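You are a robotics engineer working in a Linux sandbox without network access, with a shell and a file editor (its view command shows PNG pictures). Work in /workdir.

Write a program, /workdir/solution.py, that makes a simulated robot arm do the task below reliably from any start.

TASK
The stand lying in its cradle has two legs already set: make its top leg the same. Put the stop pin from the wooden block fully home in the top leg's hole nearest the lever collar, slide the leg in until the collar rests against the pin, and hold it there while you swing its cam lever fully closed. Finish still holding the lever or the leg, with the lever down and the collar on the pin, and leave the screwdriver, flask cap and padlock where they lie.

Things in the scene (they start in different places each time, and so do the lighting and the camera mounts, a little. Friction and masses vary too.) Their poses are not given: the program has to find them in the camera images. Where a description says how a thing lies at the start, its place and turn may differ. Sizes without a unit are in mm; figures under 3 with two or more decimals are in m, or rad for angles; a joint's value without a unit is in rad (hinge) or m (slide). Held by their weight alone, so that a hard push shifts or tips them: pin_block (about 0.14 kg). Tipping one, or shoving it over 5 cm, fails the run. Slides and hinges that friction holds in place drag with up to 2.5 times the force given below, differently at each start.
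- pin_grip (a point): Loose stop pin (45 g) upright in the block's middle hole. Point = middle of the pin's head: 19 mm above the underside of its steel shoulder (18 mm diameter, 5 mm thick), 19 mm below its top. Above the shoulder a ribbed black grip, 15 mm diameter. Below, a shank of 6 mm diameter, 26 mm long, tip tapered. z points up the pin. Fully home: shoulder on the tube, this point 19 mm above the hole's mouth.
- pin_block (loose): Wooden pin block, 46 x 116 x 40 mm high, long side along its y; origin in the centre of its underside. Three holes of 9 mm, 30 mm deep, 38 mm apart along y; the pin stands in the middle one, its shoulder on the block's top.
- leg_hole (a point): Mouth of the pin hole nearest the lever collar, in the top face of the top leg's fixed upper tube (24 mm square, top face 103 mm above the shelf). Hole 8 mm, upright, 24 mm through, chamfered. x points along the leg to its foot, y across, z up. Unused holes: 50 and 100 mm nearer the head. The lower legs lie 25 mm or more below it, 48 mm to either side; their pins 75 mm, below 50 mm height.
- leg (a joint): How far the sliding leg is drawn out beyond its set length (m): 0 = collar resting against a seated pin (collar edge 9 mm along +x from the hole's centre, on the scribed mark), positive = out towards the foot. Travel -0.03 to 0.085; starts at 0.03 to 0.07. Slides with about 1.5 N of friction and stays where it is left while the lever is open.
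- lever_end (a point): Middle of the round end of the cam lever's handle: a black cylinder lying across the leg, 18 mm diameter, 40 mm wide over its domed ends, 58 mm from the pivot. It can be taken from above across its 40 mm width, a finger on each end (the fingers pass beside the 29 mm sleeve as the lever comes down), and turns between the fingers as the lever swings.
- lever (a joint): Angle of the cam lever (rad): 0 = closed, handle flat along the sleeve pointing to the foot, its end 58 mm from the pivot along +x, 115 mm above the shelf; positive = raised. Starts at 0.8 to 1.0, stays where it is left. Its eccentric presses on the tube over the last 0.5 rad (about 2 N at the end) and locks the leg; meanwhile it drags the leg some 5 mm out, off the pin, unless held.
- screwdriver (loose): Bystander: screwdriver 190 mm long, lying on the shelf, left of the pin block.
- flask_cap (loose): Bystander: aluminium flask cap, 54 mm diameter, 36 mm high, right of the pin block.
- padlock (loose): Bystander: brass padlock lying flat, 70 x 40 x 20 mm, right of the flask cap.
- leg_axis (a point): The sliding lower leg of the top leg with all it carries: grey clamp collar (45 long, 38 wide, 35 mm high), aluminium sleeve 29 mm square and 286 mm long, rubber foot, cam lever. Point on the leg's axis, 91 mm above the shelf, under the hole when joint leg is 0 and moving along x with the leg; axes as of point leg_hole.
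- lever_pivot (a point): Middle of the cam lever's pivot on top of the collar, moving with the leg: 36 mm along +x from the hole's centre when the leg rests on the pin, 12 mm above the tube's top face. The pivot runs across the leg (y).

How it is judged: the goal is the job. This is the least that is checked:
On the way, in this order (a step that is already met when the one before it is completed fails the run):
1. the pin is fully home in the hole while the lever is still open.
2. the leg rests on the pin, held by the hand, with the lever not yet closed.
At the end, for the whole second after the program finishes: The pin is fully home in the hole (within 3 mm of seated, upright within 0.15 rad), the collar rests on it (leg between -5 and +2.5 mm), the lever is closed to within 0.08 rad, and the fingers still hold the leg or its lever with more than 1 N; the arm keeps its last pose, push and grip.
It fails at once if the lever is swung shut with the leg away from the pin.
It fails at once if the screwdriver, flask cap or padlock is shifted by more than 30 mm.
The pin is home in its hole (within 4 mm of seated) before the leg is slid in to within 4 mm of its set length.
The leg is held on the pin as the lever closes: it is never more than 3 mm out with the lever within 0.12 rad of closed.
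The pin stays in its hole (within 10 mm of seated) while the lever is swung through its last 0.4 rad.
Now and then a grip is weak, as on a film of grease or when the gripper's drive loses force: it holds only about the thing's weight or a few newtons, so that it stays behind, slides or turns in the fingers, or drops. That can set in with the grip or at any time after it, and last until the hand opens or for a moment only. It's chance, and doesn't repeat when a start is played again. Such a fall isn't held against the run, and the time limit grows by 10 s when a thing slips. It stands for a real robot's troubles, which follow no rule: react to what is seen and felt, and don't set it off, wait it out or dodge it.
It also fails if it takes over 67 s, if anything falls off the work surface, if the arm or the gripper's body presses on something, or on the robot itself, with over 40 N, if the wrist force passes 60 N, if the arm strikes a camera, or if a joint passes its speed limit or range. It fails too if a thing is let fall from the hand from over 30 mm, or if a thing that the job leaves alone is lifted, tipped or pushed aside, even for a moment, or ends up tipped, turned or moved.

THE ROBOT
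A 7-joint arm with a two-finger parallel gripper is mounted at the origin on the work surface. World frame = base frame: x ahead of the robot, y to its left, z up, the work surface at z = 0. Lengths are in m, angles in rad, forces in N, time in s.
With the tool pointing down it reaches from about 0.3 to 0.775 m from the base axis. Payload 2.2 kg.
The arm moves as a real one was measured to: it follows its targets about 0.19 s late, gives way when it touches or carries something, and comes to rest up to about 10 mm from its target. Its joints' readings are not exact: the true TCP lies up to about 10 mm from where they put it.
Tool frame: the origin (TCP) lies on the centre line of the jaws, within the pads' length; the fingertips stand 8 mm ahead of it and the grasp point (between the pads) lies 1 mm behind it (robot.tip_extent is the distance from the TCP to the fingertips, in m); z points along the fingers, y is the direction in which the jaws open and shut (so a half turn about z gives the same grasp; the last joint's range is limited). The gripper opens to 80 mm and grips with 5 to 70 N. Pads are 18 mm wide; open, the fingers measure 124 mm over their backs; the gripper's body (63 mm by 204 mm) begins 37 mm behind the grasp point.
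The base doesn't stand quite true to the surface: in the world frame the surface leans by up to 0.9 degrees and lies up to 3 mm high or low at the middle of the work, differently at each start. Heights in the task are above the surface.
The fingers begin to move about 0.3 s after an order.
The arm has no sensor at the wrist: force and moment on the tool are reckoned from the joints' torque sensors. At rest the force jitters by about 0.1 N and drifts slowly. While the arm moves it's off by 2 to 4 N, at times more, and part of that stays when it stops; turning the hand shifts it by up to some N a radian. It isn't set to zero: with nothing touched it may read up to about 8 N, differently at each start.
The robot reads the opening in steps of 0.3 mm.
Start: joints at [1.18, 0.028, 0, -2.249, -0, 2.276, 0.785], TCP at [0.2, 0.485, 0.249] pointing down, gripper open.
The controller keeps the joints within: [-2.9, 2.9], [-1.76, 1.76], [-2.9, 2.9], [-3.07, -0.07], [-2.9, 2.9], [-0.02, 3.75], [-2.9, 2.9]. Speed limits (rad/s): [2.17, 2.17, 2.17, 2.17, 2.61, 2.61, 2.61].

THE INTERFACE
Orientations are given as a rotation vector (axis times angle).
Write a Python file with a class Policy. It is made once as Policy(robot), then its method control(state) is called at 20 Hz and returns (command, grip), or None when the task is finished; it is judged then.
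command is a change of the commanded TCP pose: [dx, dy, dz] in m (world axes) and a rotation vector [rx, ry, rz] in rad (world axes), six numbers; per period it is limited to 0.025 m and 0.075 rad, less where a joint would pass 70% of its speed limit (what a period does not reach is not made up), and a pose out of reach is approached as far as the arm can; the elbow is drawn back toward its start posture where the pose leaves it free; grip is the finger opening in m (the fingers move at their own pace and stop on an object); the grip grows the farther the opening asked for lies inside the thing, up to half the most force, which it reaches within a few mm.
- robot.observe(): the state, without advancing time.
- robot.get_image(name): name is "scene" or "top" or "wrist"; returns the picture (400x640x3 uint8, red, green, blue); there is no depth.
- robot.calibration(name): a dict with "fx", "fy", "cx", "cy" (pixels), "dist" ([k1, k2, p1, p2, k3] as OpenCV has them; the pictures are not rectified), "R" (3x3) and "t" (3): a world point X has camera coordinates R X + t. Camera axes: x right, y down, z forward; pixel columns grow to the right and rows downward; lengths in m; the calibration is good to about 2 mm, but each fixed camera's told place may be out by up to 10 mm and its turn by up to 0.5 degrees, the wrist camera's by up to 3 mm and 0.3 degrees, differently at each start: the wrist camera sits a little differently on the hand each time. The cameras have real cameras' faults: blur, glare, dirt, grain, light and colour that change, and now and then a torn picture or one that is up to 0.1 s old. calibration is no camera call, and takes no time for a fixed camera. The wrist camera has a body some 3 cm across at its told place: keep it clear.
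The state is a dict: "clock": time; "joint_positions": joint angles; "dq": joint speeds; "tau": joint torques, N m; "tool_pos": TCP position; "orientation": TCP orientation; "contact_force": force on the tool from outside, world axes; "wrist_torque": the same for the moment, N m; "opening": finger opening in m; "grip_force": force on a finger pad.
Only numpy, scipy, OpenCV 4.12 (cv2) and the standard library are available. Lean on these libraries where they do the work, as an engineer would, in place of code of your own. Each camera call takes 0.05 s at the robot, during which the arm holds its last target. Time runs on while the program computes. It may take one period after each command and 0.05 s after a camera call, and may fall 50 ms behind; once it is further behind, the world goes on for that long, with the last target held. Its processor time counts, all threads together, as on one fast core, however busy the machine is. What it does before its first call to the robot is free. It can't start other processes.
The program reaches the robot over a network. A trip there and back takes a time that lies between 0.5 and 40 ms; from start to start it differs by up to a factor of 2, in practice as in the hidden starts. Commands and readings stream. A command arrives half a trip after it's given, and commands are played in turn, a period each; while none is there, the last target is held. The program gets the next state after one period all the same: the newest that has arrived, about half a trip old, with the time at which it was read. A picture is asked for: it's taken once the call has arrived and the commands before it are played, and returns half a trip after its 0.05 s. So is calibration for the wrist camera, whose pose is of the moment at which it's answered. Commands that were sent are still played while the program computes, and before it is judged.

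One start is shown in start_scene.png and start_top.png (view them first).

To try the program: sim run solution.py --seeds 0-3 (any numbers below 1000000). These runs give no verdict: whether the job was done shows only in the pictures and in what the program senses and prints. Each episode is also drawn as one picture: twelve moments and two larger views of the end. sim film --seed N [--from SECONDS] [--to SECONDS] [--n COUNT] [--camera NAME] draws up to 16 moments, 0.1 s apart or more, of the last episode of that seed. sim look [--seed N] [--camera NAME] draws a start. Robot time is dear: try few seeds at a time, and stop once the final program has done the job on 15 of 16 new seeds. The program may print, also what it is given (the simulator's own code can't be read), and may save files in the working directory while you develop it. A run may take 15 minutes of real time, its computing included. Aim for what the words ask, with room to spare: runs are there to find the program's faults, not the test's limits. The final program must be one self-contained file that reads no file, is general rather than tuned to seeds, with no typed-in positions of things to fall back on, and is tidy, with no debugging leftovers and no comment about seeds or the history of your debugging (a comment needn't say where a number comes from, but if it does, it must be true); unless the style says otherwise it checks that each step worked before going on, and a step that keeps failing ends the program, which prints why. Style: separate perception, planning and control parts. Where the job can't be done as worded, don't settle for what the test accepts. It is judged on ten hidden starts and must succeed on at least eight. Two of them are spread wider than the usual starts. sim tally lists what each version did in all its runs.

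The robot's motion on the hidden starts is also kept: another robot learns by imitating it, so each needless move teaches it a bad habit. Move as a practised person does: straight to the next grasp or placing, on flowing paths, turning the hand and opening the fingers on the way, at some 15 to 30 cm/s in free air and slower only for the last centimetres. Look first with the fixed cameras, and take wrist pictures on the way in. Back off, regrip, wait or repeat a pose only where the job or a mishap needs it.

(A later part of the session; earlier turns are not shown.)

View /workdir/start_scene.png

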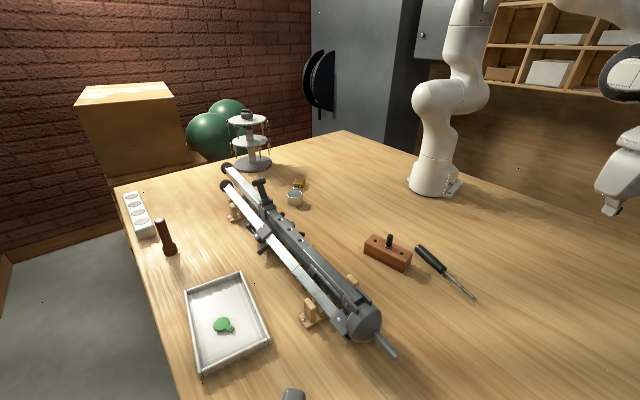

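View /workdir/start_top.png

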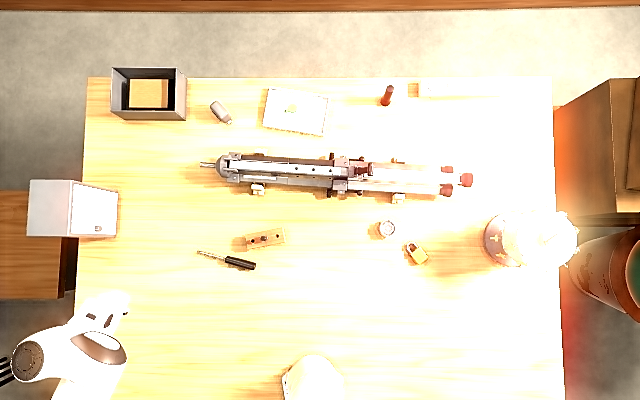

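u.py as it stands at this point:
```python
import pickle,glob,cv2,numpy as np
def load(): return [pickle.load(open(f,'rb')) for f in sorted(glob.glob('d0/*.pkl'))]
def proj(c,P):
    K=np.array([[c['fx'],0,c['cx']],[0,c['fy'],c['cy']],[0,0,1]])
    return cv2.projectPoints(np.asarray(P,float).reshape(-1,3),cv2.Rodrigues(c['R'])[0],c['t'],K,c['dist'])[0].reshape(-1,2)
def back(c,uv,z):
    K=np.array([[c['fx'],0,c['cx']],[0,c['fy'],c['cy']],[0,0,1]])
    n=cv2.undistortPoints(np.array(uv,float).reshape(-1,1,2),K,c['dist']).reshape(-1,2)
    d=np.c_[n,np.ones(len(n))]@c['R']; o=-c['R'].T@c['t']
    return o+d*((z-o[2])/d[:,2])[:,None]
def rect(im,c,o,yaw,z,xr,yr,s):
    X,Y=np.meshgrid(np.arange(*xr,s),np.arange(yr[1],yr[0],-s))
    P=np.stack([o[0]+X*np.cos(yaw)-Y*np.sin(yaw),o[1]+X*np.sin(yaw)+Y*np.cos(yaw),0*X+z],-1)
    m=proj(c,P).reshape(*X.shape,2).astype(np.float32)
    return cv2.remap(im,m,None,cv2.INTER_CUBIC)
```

```bash
cd /workdir; mkdir -p d1; cat coarse.py > ex1.py; cat >> ex1.py <<'E'
import pickle,time
def down(yaw): return rot_z(yaw)@np.diag([1.,-1,-1])
class Policy:
    def __init__(s,robot):
        s.r=robot; s.st=robot.observe(); s.p=s.st['tool_pos'].copy(); s.R=Rotation.from_rotvec(s.st['orientation']); s.g=.08
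        s.log=[]; s.pics=[]; s.gen=s.run()
    def control(s,st):
        s.st=st; s.log.append(dict(st,cmd=s.p.copy(),cmdR=s.R.as_rotvec(),g=s.g))
        c=next(s.gen,None)
        if c is None: pickle.dump((s.log,s.pics,s.info),open('d1/%d.pkl'%(time.time()*1000),'wb'))
        return c
    def to(s,p,R):
        d=np.r_[p-s.p,(R*s.R.inv()).as_rotvec()]; s.p=p.copy(); s.R=R; return d,s.g
    def move(s,p,yaw,T):
        p0,R0=s.p.copy(),s.R; w=(Rotation.from_matrix(down(yaw))*R0.inv()).as_rotvec(); n=int(T*20)
        for i in range(1,n+1):
            u=i/n; u=u*u*(3-2*u); yield s.to(p0+(p-p0)*u,Rotation.from_rotvec(w*u)*R0)
    def wait(s,T):
        for i in range(int(T*20)): yield s.to(s.p,s.R)
    def pic(s,tag):
        a=s.r.observe(); im=s.r.get_image('wrist'); b=s.r.observe(); c=s.r.calibration('wrist'); s.pics.append((tag,im,c,a,b,s.r.observe()))
    def run(s):
        V=[View(s.r.get_image(n),s.r.calibration(n)) for n in('top','scene')]
        o,yaw,_,_=find_stand(V); h,_=find_holes(V,o,yaw); b,by,_,_=find_block(V,h,yaw); s.info=(h,yaw,b,by)
        Y=yaw+np.pi; ex=rot_z(yaw)[:,0]
        yield from s.move(b+[0,0,.16],Y,2.5); yield from s.wait(.8); s.pic('b160')
        yield from s.move(b+[0,0,.10],Y,.8); yield from s.wait(.8); s.pic('b100')
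        yield from s.move(b+[0,0,.065],Y,.6); yield from s.wait(.8); s.pic('b65')
        yield from s.move(b+[0,0,.16],Y,.8)
        yield from s.move(h+[0,0,.12],Y,1.2); yield from s.wait(.8); s.pic('h120')
        yield from s.move(h+[0,0,.06],Y,.8); yield from s.wait(.8); s.pic('h60')
        for ax in range(3):
            d=np.eye(3)[ax]*.001
            for i in range(5):
                yield s.to(s.p+d,s.R); yield from s.wait(.3)
            for i in range(5):
                yield s.to(s.p-d,s.R); yield from s.wait(.3)
        yield from s.move(h+[0,0,.10]+ex*.02,Y,.5)
        yield from s.move(h+[0,0,.11]+ex*.12,Y,.8); yield from s.wait(.8); s.pic('l110')
E
sim run ex1.py --seeds 0-2
cat > v1.py <<'E'
from u import *
D=[pickle.load(open(f,'rb')) for f in sorted(glob.glob('d1/*.pkl'))]
cv2.imwrite('pics/a.png',np.hstack([np.vstack([p[1][...,::-1] for p in d[1]]) for d in D]))
np.set_printoptions(precision=2,suppress=True,linewidth=200)
from scipy.spatial.transform import Rotation as R
for p in D[0][1]: print(p[0],[x['clock'] for x in p[3:]])
for l in D[0][0][::2]: print('%.2f'%l['clock'],l['cmd']*1e3,(l['tool_pos']-l['cmd'])*1e3,np.degrees((R.from_rotvec(l['orientation'])*R.from_rotvec(l['cmdR']).inv()).as_rotvec()),l['contact_force'])
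E
python3 v1.py
```

View /workdir/pics/a.png

```text
seed 0: ran (25.51 s, 0.15 s of it while the program computed)
  peaks (forces smoothed over 0.04 s; joint_speed as a share of its limit): {'wrist_N': 1.09, 'joint_speed': 0.43}
seed 1: ran (25.54 s, 0.14 s of it while the program computed)
  peaks (forces smoothed over 0.04 s; joint_speed as a share of its limit): {'wrist_N': 1.17, 'joint_speed': 0.44}
seed 2: ran (25.51 s, 0.14 s of it while the program computed)
  peaks (forces smoothed over 0.04 s; joint_speed as a share of its limit): {'wrist_N': 1.11, 'joint_speed': 0.39}
seed 0 drawn, picture: /workdir/pics/film_51_0.png
seed 1 drawn, picture: /workdir/pics/film_51_1.png
seed 2 drawn, picture: /workdir/pics/film_51_2.png
3 run
b160 [3.5833, 3.6583, 3.6833]
b100 [5.2833, 5.3583, 5.3833]
b65 [6.7833, 6.8667, 6.8917]
h120 [9.6917, 9.7667, 9.7917]
h60 [11.3917, 11.4667, 11.4917]
l110 [24.0917, 24.175, 24.2]
0.00 [200.27 485.7  250.1 ] [0. 0. 0.] [0. 0. 0.] [-0.19  0.04 -3.08]
0.38 [201.59 482.85 249.86] [-1.31  2.84  0.23] [-0.    0.   -0.05] [-0.2  -0.09 -3.14]
0.48 [205.4  474.6  249.19] [-4.92 11.01  0.91] [ 0.   -0.   -0.21] [-0.33  0.23 -3.1 ]
0.58 [211.48 461.43 248.11] [-9.47 23.25  1.72] [-0.03  0.01 -0.62] [-1.02  0.75 -2.37]
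0.68 [219.63 443.8  246.66] [-13.7   36.14   1.43] [-0.28  0.1  -1.04] [-0.06  2.55 -2.98]
0.78 [229.62 422.19 244.89] [-16.9   47.09   0.67] [-0.71  0.29 -1.34] [-1.38  0.72 -3.09]
0.88 [241.23 397.05 242.83] [-19.02  55.89   0.46] [-1.14  0.56 -1.63] [-1.4   0.95 -3.08]
0.98 [254.26 368.87 240.52] [-20.28  63.43   0.94] [-1.3   0.79 -1.91] [-0.53  1.17 -1.88]
1.08 [268.47 338.11 237.99] [-21.    69.35   1.63] [-1.37  0.9  -2.13] [-1.38 -0.74 -0.95]
1.18 [283.66 305.24 235.3 ] [-21.53  73.66   2.33] [-1.43  0.95 -2.31] [-1.87  0.05 -2.09]
1.28 [299.61 270.73 232.46] [-22.01  76.5    2.97] [-1.47  0.98 -2.46] [-0.42  1.22 -3.16]
1.38 [316.1  235.05 229.54] [-22.51  78.     3.55] [-1.48  1.02 -2.58] [ 1.2   1.65 -3.81]
1.48 [332.92 198.66 226.55] [-23.09  78.29   4.13] [-1.43  1.07 -2.68] [-0.17 -0.51 -4.46]
1.58 [349.85 162.04 223.55] [-23.84  77.6    4.74] [-1.32  1.1  -2.73] [-1.07 -0.2  -2.31]
1.68 [366.66 125.65 220.56] [-24.79  76.16   5.41] [-1.12  1.11 -2.76] [-1.95  0.15 -3.63]
1.78 [383.15  89.97 217.63] [-25.87  74.16   6.13] [-0.85  1.07 -2.75] [-1.27  0.87 -4.7 ]
1.88 [399.1   55.45 214.8 ] [-26.98  71.74   6.98] [-0.51  0.99 -2.71] [ 0.31  0.2  -3.39]
1.98 [414.29  22.58 212.11] [-29.72  69.06   8.1 ] [ 0.09  0.77 -2.62] [ 1.23  0.68 -3.53]
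2.08 [428.51  -8.18 209.58] [-32.97  65.9    9.06] [ 0.74  0.5  -2.5 ] [-0.9  -0.41 -3.7 ]
2.18 [441.53 -36.36 207.27] [-34.28  61.25  10.26] [ 0.89  0.13 -2.2 ] [-0.78 -0.51 -2.26]
2.28 [453.15 -61.49 205.21] [-33.85  55.51  11.32] [ 0.74 -0.17 -1.88] [-1.12  1.07 -3.01]
2.38 [463.14 -83.1  203.44] [-32.12  49.64  11.9 ] [ 0.76 -0.3  -1.67] [-0.09 -0.59 -2.41]
2.48 [ 471.28 -100.73  201.99] [-29.12  42.94  11.87] [ 0.76 -0.32 -1.47] [-0.02 -0.05 -5.91]
2.58 [ 477.37 -113.9   200.91] [-24.99  35.06  11.23] [ 0.66 -0.27 -1.26] [-0.87  0.74 -4.34]
2.68 [ 481.18 -122.15  200.23] [-19.84  25.46   9.89] [ 0.46 -0.22 -1.05] [-0.49 -0.83 -1.37]
2.78 [ 482.5 -125.   200. ] [-14.02  13.78   7.93] [ 0.18 -0.16 -0.84] [ 1.37  0.14 -2.3 ]
2.88 [ 482.5 -125.   200. ] [-8.89  4.29  5.82] [-0.12 -0.05 -0.64] [-0.54  0.11 -3.93]
2.98 [ 482.5 -125.   200. ] [-5.83  0.31  3.93] [-0.38  0.11 -0.5 ] [-0.03 -0.11 -4.91]
3.08 [ 482.5 -125.   200. ] [-4.35  0.09  2.58] [-0.53  0.25 -0.39] [-0.31 -1.11 -4.04]
3.18 [ 482.5 -125.   200. ] [-3.7   1.04  1.99] [-0.57  0.31 -0.25] [ 0.1  -1.35 -3.39]
3.28 [ 482.5 -125.   200. ] [-3.47  1.58  1.89] [-0.54  0.31 -0.19] [ 0.18 -1.74 -3.29]
3.38 [ 482.5 -125.   200. ] [-3.37  1.56  1.86] [-0.51  0.31 -0.2 ] [ 0.43 -1.82 -3.14]
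3.48 [ 482.5 -125.   200. ] [-3.36  1.38  1.81] [-0.48  0.3  -0.22] [ 0.5  -1.86 -3.06]
3.58 [ 482.5 -125.   200. ] [-3.33  1.26  1.76] [-0.45  0.3  -0.24] [ 0.59 -1.98 -2.73]
3.78 [ 482.5  -125.    197.42] [-3.3   1.18  4.22] [-0.4   0.3  -0.27] [ 0.6  -1.87 -2.56]
3.88 [ 482.5  -125.    190.63] [-3.33  1.16 10.92] [-0.39  0.3  -0.27] [ 0.58 -1.84 -2.17]
3.98 [ 482.5  -125.    181.02] [-3.45  1.25 19.54] [-0.39  0.39 -0.26] [ 0.79 -1.71 -1.85]
4.08 [ 482.5 -125.   170. ] [-2.68  1.14 27.09] [-0.43  0.37 -0.28] [ 1.63 -1.92 -0.59]
4.18 [ 482.5  -125.    158.98] [-1.44  0.97 31.02] [-0.45  0.29 -0.29] [-0.21 -2.25  0.58]
4.28 [ 482.5  -125.    149.38] [-0.83  0.95 30.2 ] [-0.48  0.29 -0.28] [ 1.86 -0.81  0.05]
4.38 [ 482.5  -125.    142.58] [-0.77  1.   25.17] [-0.53  0.38 -0.26] [ 3.46 -0.87 -0.19]
4.48 [ 482.5 -125.   140. ] [-0.85  0.97 16.69] [-0.58  0.55 -0.24] [ 2.77  0.56 -1.05]
4.58 [ 482.5 -125.   140. ] [-0.93  0.78  8.15] [-0.65  0.73 -0.22] [1.35 1.25 0.43]
4.68 [ 482.5 -125.   140. ] [-1.27  0.62  3.22] [-0.69  0.9  -0.22] [ 1.3  -0.45 -0.21]
4.78 [ 482.5 -125.   140. ] [-1.43  0.6   1.77] [-0.63  0.95 -0.24] [ 2.24 -0.17 -0.71]
4.88 [ 482.5 -125.   140. ] [-1.35  0.55  1.57] [-0.54  0.9  -0.28] [ 2.57 -0.25 -0.12]
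4.98 [ 482.5 -125.   140. ] [-1.31  0.55  1.36] [-0.45  0.87 -0.31] [ 2.34 -0.24 -0.29]
5.08 [ 482.5 -125.   140. ] [-1.27  0.63  1.16] [-0.36  0.85 -0.34] [ 2.41 -0.13 -0.54]
5.18 [ 482.5 -125.   140. ] [-1.22  0.81  0.98] [-0.28  0.83 -0.35] [ 2.37 -0.35 -0.47]
5.28 [ 482.5 -125.   140. ] [-1.18  0.96  0.8 ] [-0.19  0.8  -0.36] [ 2.   -0.5  -0.32]
5.48 [ 482.5  -125.    137.41] [-1.13  1.13  3.11] [-0.05  0.77 -0.4 ] [ 1.47 -0.31 -0.09]
5.58 [ 482.5  -125.    130.93] [-1.04  1.12  9.53] [-0.01  0.74 -0.41] [ 1.13 -0.25  0.01]
5.68 [ 482.5 -125.   122.5] [-0.51  1.26 17.61] [ 0.01  0.61 -0.4 ] [ 1.07 -0.58  0.35]
5.78 [ 482.5  -125.    114.07] [ 0.19  1.14 23.26] [-0.06  0.45 -0.38] [ 1.03 -0.45  1.61]
5.88 [ 482.5  -125.    107.59] [ 0.33  0.91 23.47] [-0.21  0.39 -0.35] [ 0.41 -0.95  0.64]
5.98 [ 482.5 -125.   105. ] [-0.01  0.72 17.66] [-0.36  0.46 -0.3 ] [-0.16 -0.38 -0.52]
6.08 [ 482.5 -125.   105. ] [-0.58  0.64  9.59] [-0.47  0.62 -0.26] [ 0.37  1.19 -1.81]
6.18 [ 482.5 -125.   105. ] [-1.3   0.7   4.16] [-0.49  0.79 -0.24] [ 0.69  0.55 -2.02]
6.28 [ 482.5 -125.   105. ] [-1.64  0.8   2.12] [-0.43  0.86 -0.25] [ 1.63 -0.72 -2.02]
6.38 [ 482.5 -125.   105. ] [-1.59  0.84  1.96] [-0.36  0.83 -0.28] [ 1.78 -1.08 -1.82]
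6.48 [ 482.5 -125.   105. ] [-1.53  0.87  1.88] [-0.29  0.8  -0.31] [ 1.43 -1.05 -1.9 ]
6.58 [ 482.5 -125.   105. ] [-1.49  0.97  1.79] [-0.22  0.78 -0.33] [ 1.3  -1.19 -1.85]
6.68 [ 482.5 -125.   105. ] [-1.46  1.06  1.71] [-0.15  0.76 -0.35] [ 1.19 -1.12 -1.96]
6.78 [ 482.5 -125.   105. ] [-1.42  1.2   1.63] [-0.08  0.74 -0.37] [ 1.6  -1.29 -2.1 ]
6.99 [ 482.5  -125.    109.08] [-1.39  1.33 -2.6 ] [ 0.04  0.71 -0.41] [ 1.46 -1.07 -1.87]
7.09 [ 482.5  -125.    119.84] [ -1.39   1.31 -13.38] [ 0.07  0.7  -0.42] [ 1.24 -1.22 -1.98]
7.19 [ 482.5  -125.    135.06] [ -0.46   1.19 -27.43] [ 0.07  0.54 -0.43] [ 0.02 -0.46 -2.7 ]
7.29 [ 482.5 -125.   152.5] [  2.15   0.63 -39.38] [-0.04 -0.03 -0.32] [-1.28 -0.85 -4.54]
7.39 [ 482.5  -125.    169.94] [  4.13   0.24 -45.82] [-0.04 -0.29 -0.04] [ 0.19  1.23 -6.21]
7.49 [ 482.5  -125.    185.16] [  5.64  -0.04 -44.79] [ 0.08 -0.35  0.24] [-1.4   0.44 -5.49]
7.59 [ 482.5  -125.    195.92] [  6.68  -0.25 -36.64] [ 0.2  -0.47  0.37] [ 0.22 -0.85 -3.83]
7.69 [ 482.5 -125.   200. ] [  6.89  -0.27 -22.79] [ 0.29 -0.68  0.42] [-0.35 -1.91 -5.85]
7.79 [ 486.19 -121.91  200.45] [ 2.66 -3.15 -9.58] [ 0.34 -0.94  0.44] [-0.31  0.31 -5.54]
7.89 [ 496.39 -113.37  201.7 ] [ -7.8  -11.13  -3.34] [ 0.36 -1.18  0.42] [-0.19 -1.38 -4.55]
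7.99 [ 511.8  -100.47  203.59] [-21.57 -20.85  -2.89] [ 0.37 -1.3   0.39] [-0.77 -3.2  -4.25]
8.09 [531.11 -84.3  205.96] [-35.59 -29.23  -2.94] [ 0.41 -1.37  0.37] [-1.68 -1.84 -2.56]
8.19 [553.03 -65.94 208.65] [-46.5  -35.64  -1.7 ] [ 0.45 -1.49  0.37] [-1.9  -2.32 -3.95]
8.29 [576.25 -46.5  211.5 ] [-53.35 -39.24   0.15] [ 0.5  -1.61  0.41] [-1.79 -1.78 -3.79]
8.39 [599.47 -27.06 214.35] [-56.52 -39.89   1.84] [ 0.56 -1.67  0.47] [-0.77 -2.12 -2.81]
8.49 [621.39  -8.7  217.04] [-56.5  -38.07   3.05] [ 0.63 -1.67  0.55] [ 0.18 -3.36 -3.8 ]
8.59 [640.7    7.47 219.41] [-53.49 -34.24   3.77] [ 0.7 -1.6  0.6] [-0.75 -2.22 -4.78]
8.69 [656.11  20.37 221.3 ] [-47.43 -28.54   4.16] [ 0.76 -1.5   0.64] [-1.11 -1.9  -3.53]
8.79 [666.31  28.91 222.55] [-38.16 -20.87   4.34] [ 0.81 -1.38  0.65] [ 1.09 -3.56 -3.94]
8.89 [670.  32. 223.] [-25.49 -11.1    4.37] [ 0.83 -1.27  0.65] [ 1.29 -0.88 -3.29]
8.99 [670.  32. 223.] [-13.34  -2.56   3.76] [ 0.82 -1.19  0.64] [ 0.76 -0.1  -2.56]
9.09 [670.  32. 223.] [-6.18  1.12  2.18] [ 0.82 -1.13  0.61] [-0.6   0.22 -2.76]
9.19 [670.  32. 223.] [-2.97  1.42  0.67] [ 0.82 -1.08  0.57] [-1.22 -1.94 -3.09]
9.29 [670.  32. 223.] [-1.84  1.48  0.08] [ 0.82 -1.04  0.57] [-1.19 -2.   -3.44]
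9.39 [670.  32. 223.] [-1.54  1.48  0.34] [ 0.82 -1.04  0.57] [-1.54 -1.78 -3.38]
9.49 [670.  32. 223.] [-1.36  1.47  0.71] [ 0.82 -1.05  0.56] [-1.59 -1.95 -3.3 ]
9.59 [670.  32. 223.] [-1.27  1.5   0.87] [ 0.82 -1.05  0.57] [-1.78 -2.   -3.24]
9.69 [670.  32. 223.] [-1.27  1.49  0.9 ] [ 0.82 -1.05  0.56] [-1.74 -1.94 -3.24]
9.89 [670.    32.   220.42] [-1.27  1.49  3.47] [ 0.82 -1.05  0.56] [-1.76 -1.94 -3.26]
9.99 [670.    32.   213.62] [-1.28  1.47 10.17] [ 0.82 -1.04  0.56] [-1.65 -2.04 -3.  ]
10.09 [670.    32.   204.02] [-1.51  1.39 18.39] [ 0.82 -0.93  0.56] [-0.64 -1.74 -2.91]
10.19 [670.  32. 193.] [-2.25  1.22 24.99] [ 0.8  -0.55  0.54] [ 0.06 -2.04 -2.48]
10.29 [670.    32.   181.98] [-3.49  0.98 28.21] [0.78 0.09 0.52] [ 0.11 -1.72 -2.56]
10.39 [670.    32.   172.37] [-3.34  0.81 27.76] [0.77 0.42 0.5 ] [-0.64 -1.27 -1.6 ]
10.49 [670.    32.   165.58] [-2.42  0.69 23.25] [0.77 0.53 0.47] [-1.25 -2.24 -3.43]
10.59 [670.  32. 163.] [-1.79  0.62 14.91] [0.77 0.63 0.45] [-0.14 -1.85 -2.8 ]
10.69 [670.  32. 163.] [-1.45  0.55  6.53] [0.78 0.73 0.43] [ 1.64 -0.03 -2.43]
10.79 [670.  32. 163.] [-1.42  0.49  2.13] [0.77 0.81 0.42] [ 1.21 -0.82 -2.75]
10.89 [670.  32. 163.] [-1.43  0.45  1.37] [0.77 0.83 0.42] [ 1.11 -1.53 -2.15]
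10.99 [670.  32. 163.] [-1.28  0.46  1.43] [0.77 0.79 0.41] [ 1.22 -1.87 -2.27]
11.09 [670.  32. 163.] [-1.23  0.43  1.44] [0.77 0.77 0.41] [ 1.21 -1.78 -2.4 ]
11.19 [670.  32. 163.] [-1.22  0.37  1.46] [0.77 0.77 0.41] [ 1.14 -1.76 -2.48]
11.29 [670.  32. 163.] [-1.21  0.32  1.46] [0.77 0.77 0.4 ] [ 1.16 -1.63 -2.18]
11.39 [670.  32. 163.] [-1.21  0.26  1.45] [0.76 0.77 0.4 ] [ 1.01 -1.77 -2.23]
11.59 [671.  32. 163.] [-2.21  0.17  1.45] [0.76 0.77 0.39] [ 1.01 -1.75 -2.39]
11.69 [671.  32. 163.] [-2.21  0.14  1.45] [0.76 0.77 0.39] [ 1.04 -1.89 -2.37]
11.79 [671.  32. 163.] [-2.21  0.09  1.44] [0.76 0.77 0.39] [ 1.22 -1.78 -2.23]
11.89 [672.  32. 163.] [-3.2   0.03  1.44] [0.76 0.77 0.38] [ 1.22 -1.77 -2.3 ]
11.99 [672.  32. 163.] [-3.2  -0.03  1.45] [0.75 0.77 0.38] [ 1.26 -1.75 -2.12]
12.09 [672.  32. 163.] [-3.2  -0.09  1.44] [0.75 0.77 0.37] [ 1.35 -1.86 -2.28]
12.19 [672.  32. 163.] [-3.2  -0.15  1.45] [0.75 0.77 0.37] [ 1.33 -1.69 -2.36]
12.29 [673.  32. 163.] [-4.19 -0.17  1.45] [0.74 0.77 0.37] [ 1.42 -1.73 -2.43]
12.39 [673.  32. 163.] [-4.19 -0.24  1.45] [0.74 0.77 0.36] [ 1.46 -1.76 -2.36]
12.49 [673.  32. 163.] [-4.19 -0.29  1.45] [0.74 0.77 0.36] [ 1.47 -1.82 -2.48]
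12.59 [674.  32. 163.] [-5.19 -0.3   1.44] [0.73 0.77 0.36] [ 1.44 -1.84 -2.5 ]
12.69 [674.  32. 163.] [-5.17 -0.31  1.47] [0.72 0.77 0.36] [ 1.38 -1.94 -2.44]
12.79 [674.  32. 163.] [-4.96 -0.33  1.69] [0.72 0.74 0.36] [ 1.19 -1.76 -2.7 ]
12.89 [674.  32. 163.] [-4.78 -0.35  1.88] [0.72 0.71 0.36] [ 0.87 -1.83 -2.64]
12.99 [675.  32. 163.] [-5.72 -0.36  1.96] [0.71 0.7  0.36] [ 0.93 -1.96 -2.63]
13.09 [675.  32. 163.] [-5.54 -0.36  2.16] [0.71 0.68 0.36] [ 0.91 -2.08 -2.88]
13.19 [675.  32. 163.] [-5.24 -0.38  2.48] [0.7  0.63 0.36] [ 0.38 -2.33 -2.89]
13.29 [674.  32. 163.] [-4.1  -0.41  2.63] [0.7  0.61 0.36] [ 0.35 -2.1  -2.83]
13.39 [674.  32. 163.] [-4.08 -0.4   2.65] [0.7  0.61 0.36] [ 0.27 -2.23 -2.89]
13.49 [674.  32. 163.] [-4.07 -0.39  2.66] [0.69 0.61 0.36] [ 0.2  -2.25 -2.85]
13.59 [674.  32. 163.] [-4.07 -0.37  2.66] [0.69 0.61 0.36] [ 0.13 -2.3  -2.9 ]
13.69 [673.  32. 163.] [-3.07 -0.36  2.66] [0.68 0.61 0.36] [ 0.34 -2.2  -2.88]
13.79 [673.  32. 163.] [-3.07 -0.35  2.66] [0.68 0.61 0.37] [ 0.4  -2.25 -3.  ]
13.89 [673.  32. 163.] [-3.08 -0.34  2.66] [0.68 0.61 0.37] [ 0.4  -2.27 -2.96]
13.99 [672.  32. 163.] [-2.08 -0.33  2.66] [0.67 0.61 0.37] [ 0.44 -2.18 -3.04]
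14.09 [672.  32. 163.] [-2.08 -0.33  2.65] [0.67 0.61 0.37] [ 0.42 -2.27 -3.  ]
14.19 [672.  32. 163.] [-2.08 -0.31  2.65] [0.67 0.61 0.37] [ 0.48 -2.22 -3.  ]
14.29 [672.  32. 163.] [-2.07 -0.3   2.66] [0.67 0.61 0.37] [ 0.5  -2.21 -3.09]
14.39 [671.  32. 163.] [-1.08 -0.3   2.66] [0.66 0.61 0.37] [ 0.49 -2.18 -2.99]
14.49 [671.  32. 163.] [-1.08 -0.28  2.66] [0.66 0.61 0.38] [ 0.55 -2.18 -3.  ]
14.59 [671.  32. 163.] [-1.08 -0.27  2.66] [0.66 0.61 0.38] [ 0.54 -2.06 -2.97]
14.69 [670.  32. 163.] [-0.08 -0.27  2.66] [0.66 0.61 0.38] [ 0.61 -2.08 -3.03]
14.79 [670.  32. 163.] [-0.07 -0.27  2.66] [0.65 0.6  0.38] [ 0.54 -2.15 -3.08]
14.89 [670.  32. 163.] [-0.09 -0.25  2.64] [0.65 0.61 0.38] [ 0.57 -2.07 -3.03]
14.99 [670.  32. 163.] [-0.08 -0.23  2.65] [0.65 0.61 0.38] [ 0.54 -2.06 -3.01]
15.09 [670.  33. 163.] [-0.09 -1.22  2.64] [0.65 0.61 0.39] [ 0.44 -1.99 -3.01]
15.19 [670.  33. 163.] [-0.1  -1.    2.64] [0.65 0.61 0.4 ] [ 0.29 -2.23 -2.93]
15.29 [670.  33. 163.] [-0.12 -0.55  2.65] [0.65 0.61 0.44] [ 0.67 -2.22 -3.18]
15.39 [670.  34. 163.] [-0.13 -1.24  2.65] [0.65 0.61 0.47] [ 0.96 -2.11 -2.78]
15.49 [670.  34. 163.] [-0.14 -1.1   2.65] [0.65 0.61 0.48] [ 1.   -2.06 -2.5 ]
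15.59 [670.  34. 163.] [-0.15 -0.77  2.66] [0.64 0.61 0.51] [ 0.68 -1.95 -2.49]
15.69 [670.  34. 163.] [-0.17 -0.41  2.64] [0.65 0.61 0.54] [ 0.8  -2.09 -2.62]
15.79 [670.  35. 163.] [-0.18 -1.26  2.64] [0.64 0.61 0.55] [ 0.57 -2.1  -2.65]
15.89 [670.  35. 163.] [-0.19 -1.04  2.66] [0.64 0.61 0.56] [ 0.67 -1.88 -2.49]
15.99 [670.  35. 163.] [-0.2  -0.65  2.65] [0.64 0.61 0.57] [ 0.51 -1.94 -1.96]
16.09 [670.  36. 163.] [-0.23 -1.37  2.65] [0.64 0.61 0.58] [ 0.37 -1.87 -1.85]
16.19 [670.  36. 163.] [-0.23 -1.21  2.66] [0.64 0.61 0.58] [ 0.63 -1.92 -1.85]
16.29 [670.  36. 163.] [-0.26 -0.84  2.64] [0.64 0.61 0.58] [ 0.85 -2.33 -2.1 ]
16.39 [670.  36. 163.] [-0.27 -0.48  2.66] [0.64 0.61 0.58] [ 0.7  -2.27 -2.43]
16.49 [670.  37. 163.] [-0.28 -1.29  2.65] [0.64 0.61 0.59] [ 0.99 -2.12 -2.32]
16.59 [670.  37. 163.] [-0.3  -1.07  2.65] [0.64 0.61 0.58] [ 0.8  -1.98 -2.22]
16.69 [670.  37. 163.] [-0.31 -0.66  2.66] [0.64 0.61 0.58] [ 0.88 -2.23 -2.51]
16.79 [670.  36. 163.] [-0.33  0.63  2.65] [0.64 0.61 0.59] [ 0.82 -2.54 -2.64]
16.89 [670.  36. 163.] [-0.32  0.65  2.66] [0.64 0.61 0.58] [ 0.64 -2.5  -2.62]
16.99 [670.  36. 163.] [-0.3   0.19  2.66] [0.62 0.61 0.55] [ 0.85 -2.35 -2.95]
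17.09 [670.  36. 163.] [-0.29 -0.2   2.64] [0.6  0.61 0.52] [ 0.7  -2.01 -3.12]
17.19 [670.  35. 163.] [-0.28  0.68  2.65] [0.6  0.61 0.51] [ 0.6  -1.85 -3.22]
17.29 [670.  35. 163.] [-0.27  0.46  2.65] [0.59 0.61 0.5 ] [ 0.66 -1.74 -3.36]
17.39 [670.  35. 163.] [-0.25  0.1   2.64] [0.57 0.61 0.47] [ 0.49 -1.5  -3.26]
17.49 [670.  34. 163.] [-0.24  0.91  2.64] [0.56 0.61 0.45] [ 0.62 -1.47 -3.68]
17.59 [670.  34. 163.] [-0.24  0.83  2.65] [0.56 0.6  0.45] [ 0.74 -1.33 -3.67]
17.69 [670.  34. 163.] [-0.23  0.47  2.63] [0.54 0.61 0.42] [ 0.81 -1.29 -3.55]
17.79 [670.  34. 163.] [-0.21  0.17  2.64] [0.53 0.6  0.4 ] [ 0.43 -1.03 -3.51]
17.89 [670.  33. 163.] [-0.2   1.09  2.64] [0.52 0.6  0.39] [ 0.41 -0.92 -3.55]
17.99 [670.  33. 163.] [-0.19  0.87  2.63] [0.51 0.6  0.38] [ 0.5  -0.84 -3.36]
18.09 [670.  33. 163.] [-0.17  0.5   2.64] [0.5  0.6  0.35] [ 0.58 -0.82 -3.03]
18.19 [670.  32. 163.] [-0.16  1.3   2.63] [0.49 0.6  0.34] [ 0.77 -0.55 -2.86]
18.29 [670.  32. 163.] [-0.15  1.23  2.64] [0.48 0.6  0.33] [ 0.73 -0.38 -2.81]
18.39 [670.  32. 163.] [-0.15  0.88  2.62] [0.47 0.6  0.3 ] [ 0.58 -0.03 -2.69]
18.49 [670.  32. 163.] [-0.12  0.58  2.63] [0.45 0.6  0.28] [ 0.29 -0.05 -2.67]
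18.59 [670.  32. 164.] [-0.12  0.49  1.63] [0.45 0.6  0.28] [ 0.29  0.1  -2.78]
18.69 [670.  32. 164.] [-0.13  0.5   1.62] [0.45 0.6  0.28] [ 0.33  0.02 -2.76]
18.79 [670.  32. 164.] [-0.13  0.49  1.63] [0.45 0.6  0.27] [ 0.31  0.09 -2.77]
18.89 [670.  32. 165.] [-0.13  0.5   0.62] [0.45 0.6  0.28] [ 0.29  0.16 -2.77]
18.99 [670.  32. 165.] [-0.12  0.5   0.64] [0.45 0.6  0.28] [ 0.33  0.2  -2.77]
19.09 [670.  32. 165.] [-0.12  0.49  0.63] [0.45 0.6  0.28] [ 0.26  0.15 -2.79]
19.19 [670.  32. 165.] [-0.12  0.5   0.63] [0.45 0.6  0.28] [ 0.28  0.2  -2.84]
19.29 [670.  32. 166.] [-0.13  0.49 -0.38] [0.45 0.6  0.27] [ 0.25  0.18 -2.77]
19.39 [670.  32. 166.] [-0.12  0.51 -0.37] [0.45 0.6  0.28] [ 0.31  0.2  -2.8 ]
19.49 [670.  32. 166.] [-0.12  0.51 -0.36] [0.45 0.6  0.28] [ 0.23  0.21 -2.84]
19.59 [670.  32. 167.] [-0.13  0.5  -1.38] [0.45 0.6  0.28] [ 0.16  0.18 -2.83]
19.69 [670.  32. 167.] [-0.12  0.5  -1.37] [0.45 0.6  0.27] [ 0.2   0.2  -2.84]
19.79 [670.  32. 167.] [-0.12  0.5  -1.37] [0.45 0.6  0.27] [ 0.25  0.26 -2.82]
19.89 [670.  32. 167.] [-0.12  0.5  -1.37] [0.45 0.6  0.28] [ 0.2   0.21 -2.87]
19.99 [670.  32. 168.] [-0.12  0.49 -2.37] [0.45 0.6  0.27] [ 0.26  0.28 -2.88]
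20.09 [670.  32. 168.] [-0.13  0.51 -2.38] [0.45 0.6  0.27] [ 0.21  0.23 -2.85]
20.19 [670.  32. 168.] [-0.13  0.5  -2.39] [0.45 0.6  0.27] [ 0.22  0.25 -2.92]
20.29 [670.  32. 167.] [-0.13  0.49 -1.38] [0.45 0.6  0.27] [ 0.17  0.2  -2.89]
20.39 [670.  32. 167.] [-0.13  0.49 -1.38] [0.45 0.6  0.27] [ 0.19  0.25 -2.97]
20.49 [670.  32. 167.] [-0.12  0.48 -1.36] [0.45 0.6  0.27] [ 0.21  0.23 -2.92]
20.59 [670.  32. 167.] [-0.13  0.5  -1.38] [0.45 0.6  0.28] [ 0.21  0.16 -2.91]
20.69 [670.  32. 166.] [-0.12  0.49 -0.37] [0.45 0.6  0.27] [ 0.21  0.21 -2.99]
20.79 [670.  32. 166.] [-0.12  0.48 -0.37] [0.45 0.6  0.27] [ 0.2   0.23 -2.99]
20.89 [670.  32. 166.] [-0.12  0.49 -0.37] [0.45 0.6  0.27] [ 0.19  0.18 -2.96]
20.99 [670.  32. 165.] [-0.12  0.5   0.64] [0.45 0.6  0.28] [ 0.16  0.17 -3.01]
21.09 [670.  32. 165.] [-0.12  0.49  0.62] [0.45 0.6  0.27] [ 0.2   0.28 -3.  ]
21.19 [670.  32. 165.] [-0.12  0.51  0.63] [0.45 0.6  0.28] [ 0.23  0.24 -3.  ]
21.29 [670.  32. 165.] [-0.12  0.5   0.63] [0.45 0.6  0.27] [ 0.24  0.25 -2.98]
21.39 [670.  32. 164.] [-0.13  0.5   1.62] [0.45 0.6  0.27] [ 0.21  0.24 -2.98]
21.49 [670.  32. 164.] [-0.12  0.5   1.63] [0.45 0.6  0.28] [ 0.25  0.22 -3.  ]
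21.59 [670.  32. 164.] [-0.12  0.51  1.63] [0.45 0.6  0.28] [ 0.23  0.21 -2.95]
21.69 [670.  32. 163.] [-0.12  0.5   2.63] [0.45 0.6  0.28] [ 0.24  0.24 -2.95]
21.79 [670.  32. 163.] [-0.13  0.49  2.61] [0.45 0.6  0.27] [ 0.21  0.24 -2.9 ]
21.89 [670.  32. 163.] [-0.12  0.5   2.63] [0.45 0.6  0.27] [ 0.27  0.21 -2.9 ]
21.99 [670.  32. 163.] [-0.13  0.5   2.62] [0.45 0.6  0.27] [ 0.25  0.14 -2.93]
22.09 [669.57  29.97 167.16] [ 0.31  2.54 -1.53] [0.45 0.6  0.28] [ 0.29  0.08 -2.99]
22.19 [668.54  25.11 177.08] [  1.35   7.19 -11.45] [0.44 0.6  0.26] [ 0.1   0.75 -2.96]
22.29 [667.31  19.32 188.92] [  2.88  11.57 -22.35] [0.38 0.52 0.16] [ 0.08  0.97 -3.46]
22.39 [666.27  14.47 198.84] [  5.29  13.06 -27.23] [ 0.26  0.08 -0.1 ] [ 0.74 -1.14 -4.76]
22.49 [665.84  12.44 203.  ] [  7.43  10.42 -21.94] [ 0.17 -0.55 -0.45] [-1.01 -2.33 -5.23]
22.59 [664.95   8.23 203.43] [  8.42   9.72 -11.62] [ 0.13 -0.85 -0.67] [-0.96 -3.34 -5.81]
22.69 [662.59  -2.85 204.56] [10.59 17.07 -4.53] [ 0.12 -1.04 -0.76] [-0.34 -1.12 -4.33]
22.79 [659.26 -18.51 206.16] [13.75 28.23 -2.33] [ 0.07 -1.15 -0.75] [-0.22  0.26 -2.87]
22.89 [655.45 -36.47 208.  ] [16.36 37.05 -3.75] [-0.06 -1.1  -0.7 ] [ 0.51  1.29 -2.64]
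22.99 [651.63 -54.43 209.84] [17.68 39.91 -6.02] [-0.24 -0.9  -0.68] [-0.54  1.64 -2.48]
23.09 [648.3  -70.09 211.44] [17.76 36.21 -7.16] [-0.43 -0.76 -0.7 ] [-0.59  1.12 -1.95]
23.19 [645.94 -81.17 212.57] [16.42 26.96 -6.73] [-0.6  -0.69 -0.74] [-0.57 -0.63 -3.05]
23.29 [645.05 -85.38 213.  ] [13.66 13.38 -5.09] [-0.72 -0.69 -0.78] [-1.03  0.71 -2.11]
23.39 [645.05 -85.38 213.  ] [10.65  1.07 -3.29] [-0.76 -0.71 -0.79] [-1.15  0.05 -3.26]
23.49 [645.05 -85.38 213.  ] [ 8.89 -4.22 -2.23] [-0.76 -0.72 -0.79] [-0.95 -1.59 -2.46]
23.59 [645.05 -85.38 213.  ] [ 8.24 -4.31 -1.95] [-0.75 -0.7  -0.74] [-0.88 -0.49 -2.3 ]
23.69 [645.05 -85.38 213.  ] [ 8.02 -3.52 -2.09] [-0.71 -0.68 -0.68] [-0.92 -1.01 -2.41]
23.79 [645.05 -85.38 213.  ] [ 7.9  -3.08 -2.3 ] [-0.69 -0.65 -0.64] [-1.3  -1.56 -2.02]
23.89 [645.05 -85.38 213.  ] [ 7.85 -2.87 -2.4 ] [-0.68 -0.64 -0.63] [-0.98 -1.73 -1.51]
23.99 [645.05 -85.38 213.  ] [ 7.88 -2.73 -2.4 ] [-0.68 -0.64 -0.62] [-1.   -1.51 -1.59]
24.09 [645.05 -85.38 213.  ] [ 7.9  -2.56 -2.41] [-0.67 -0.64 -0.6 ] [-0.92 -1.56 -1.29]
```

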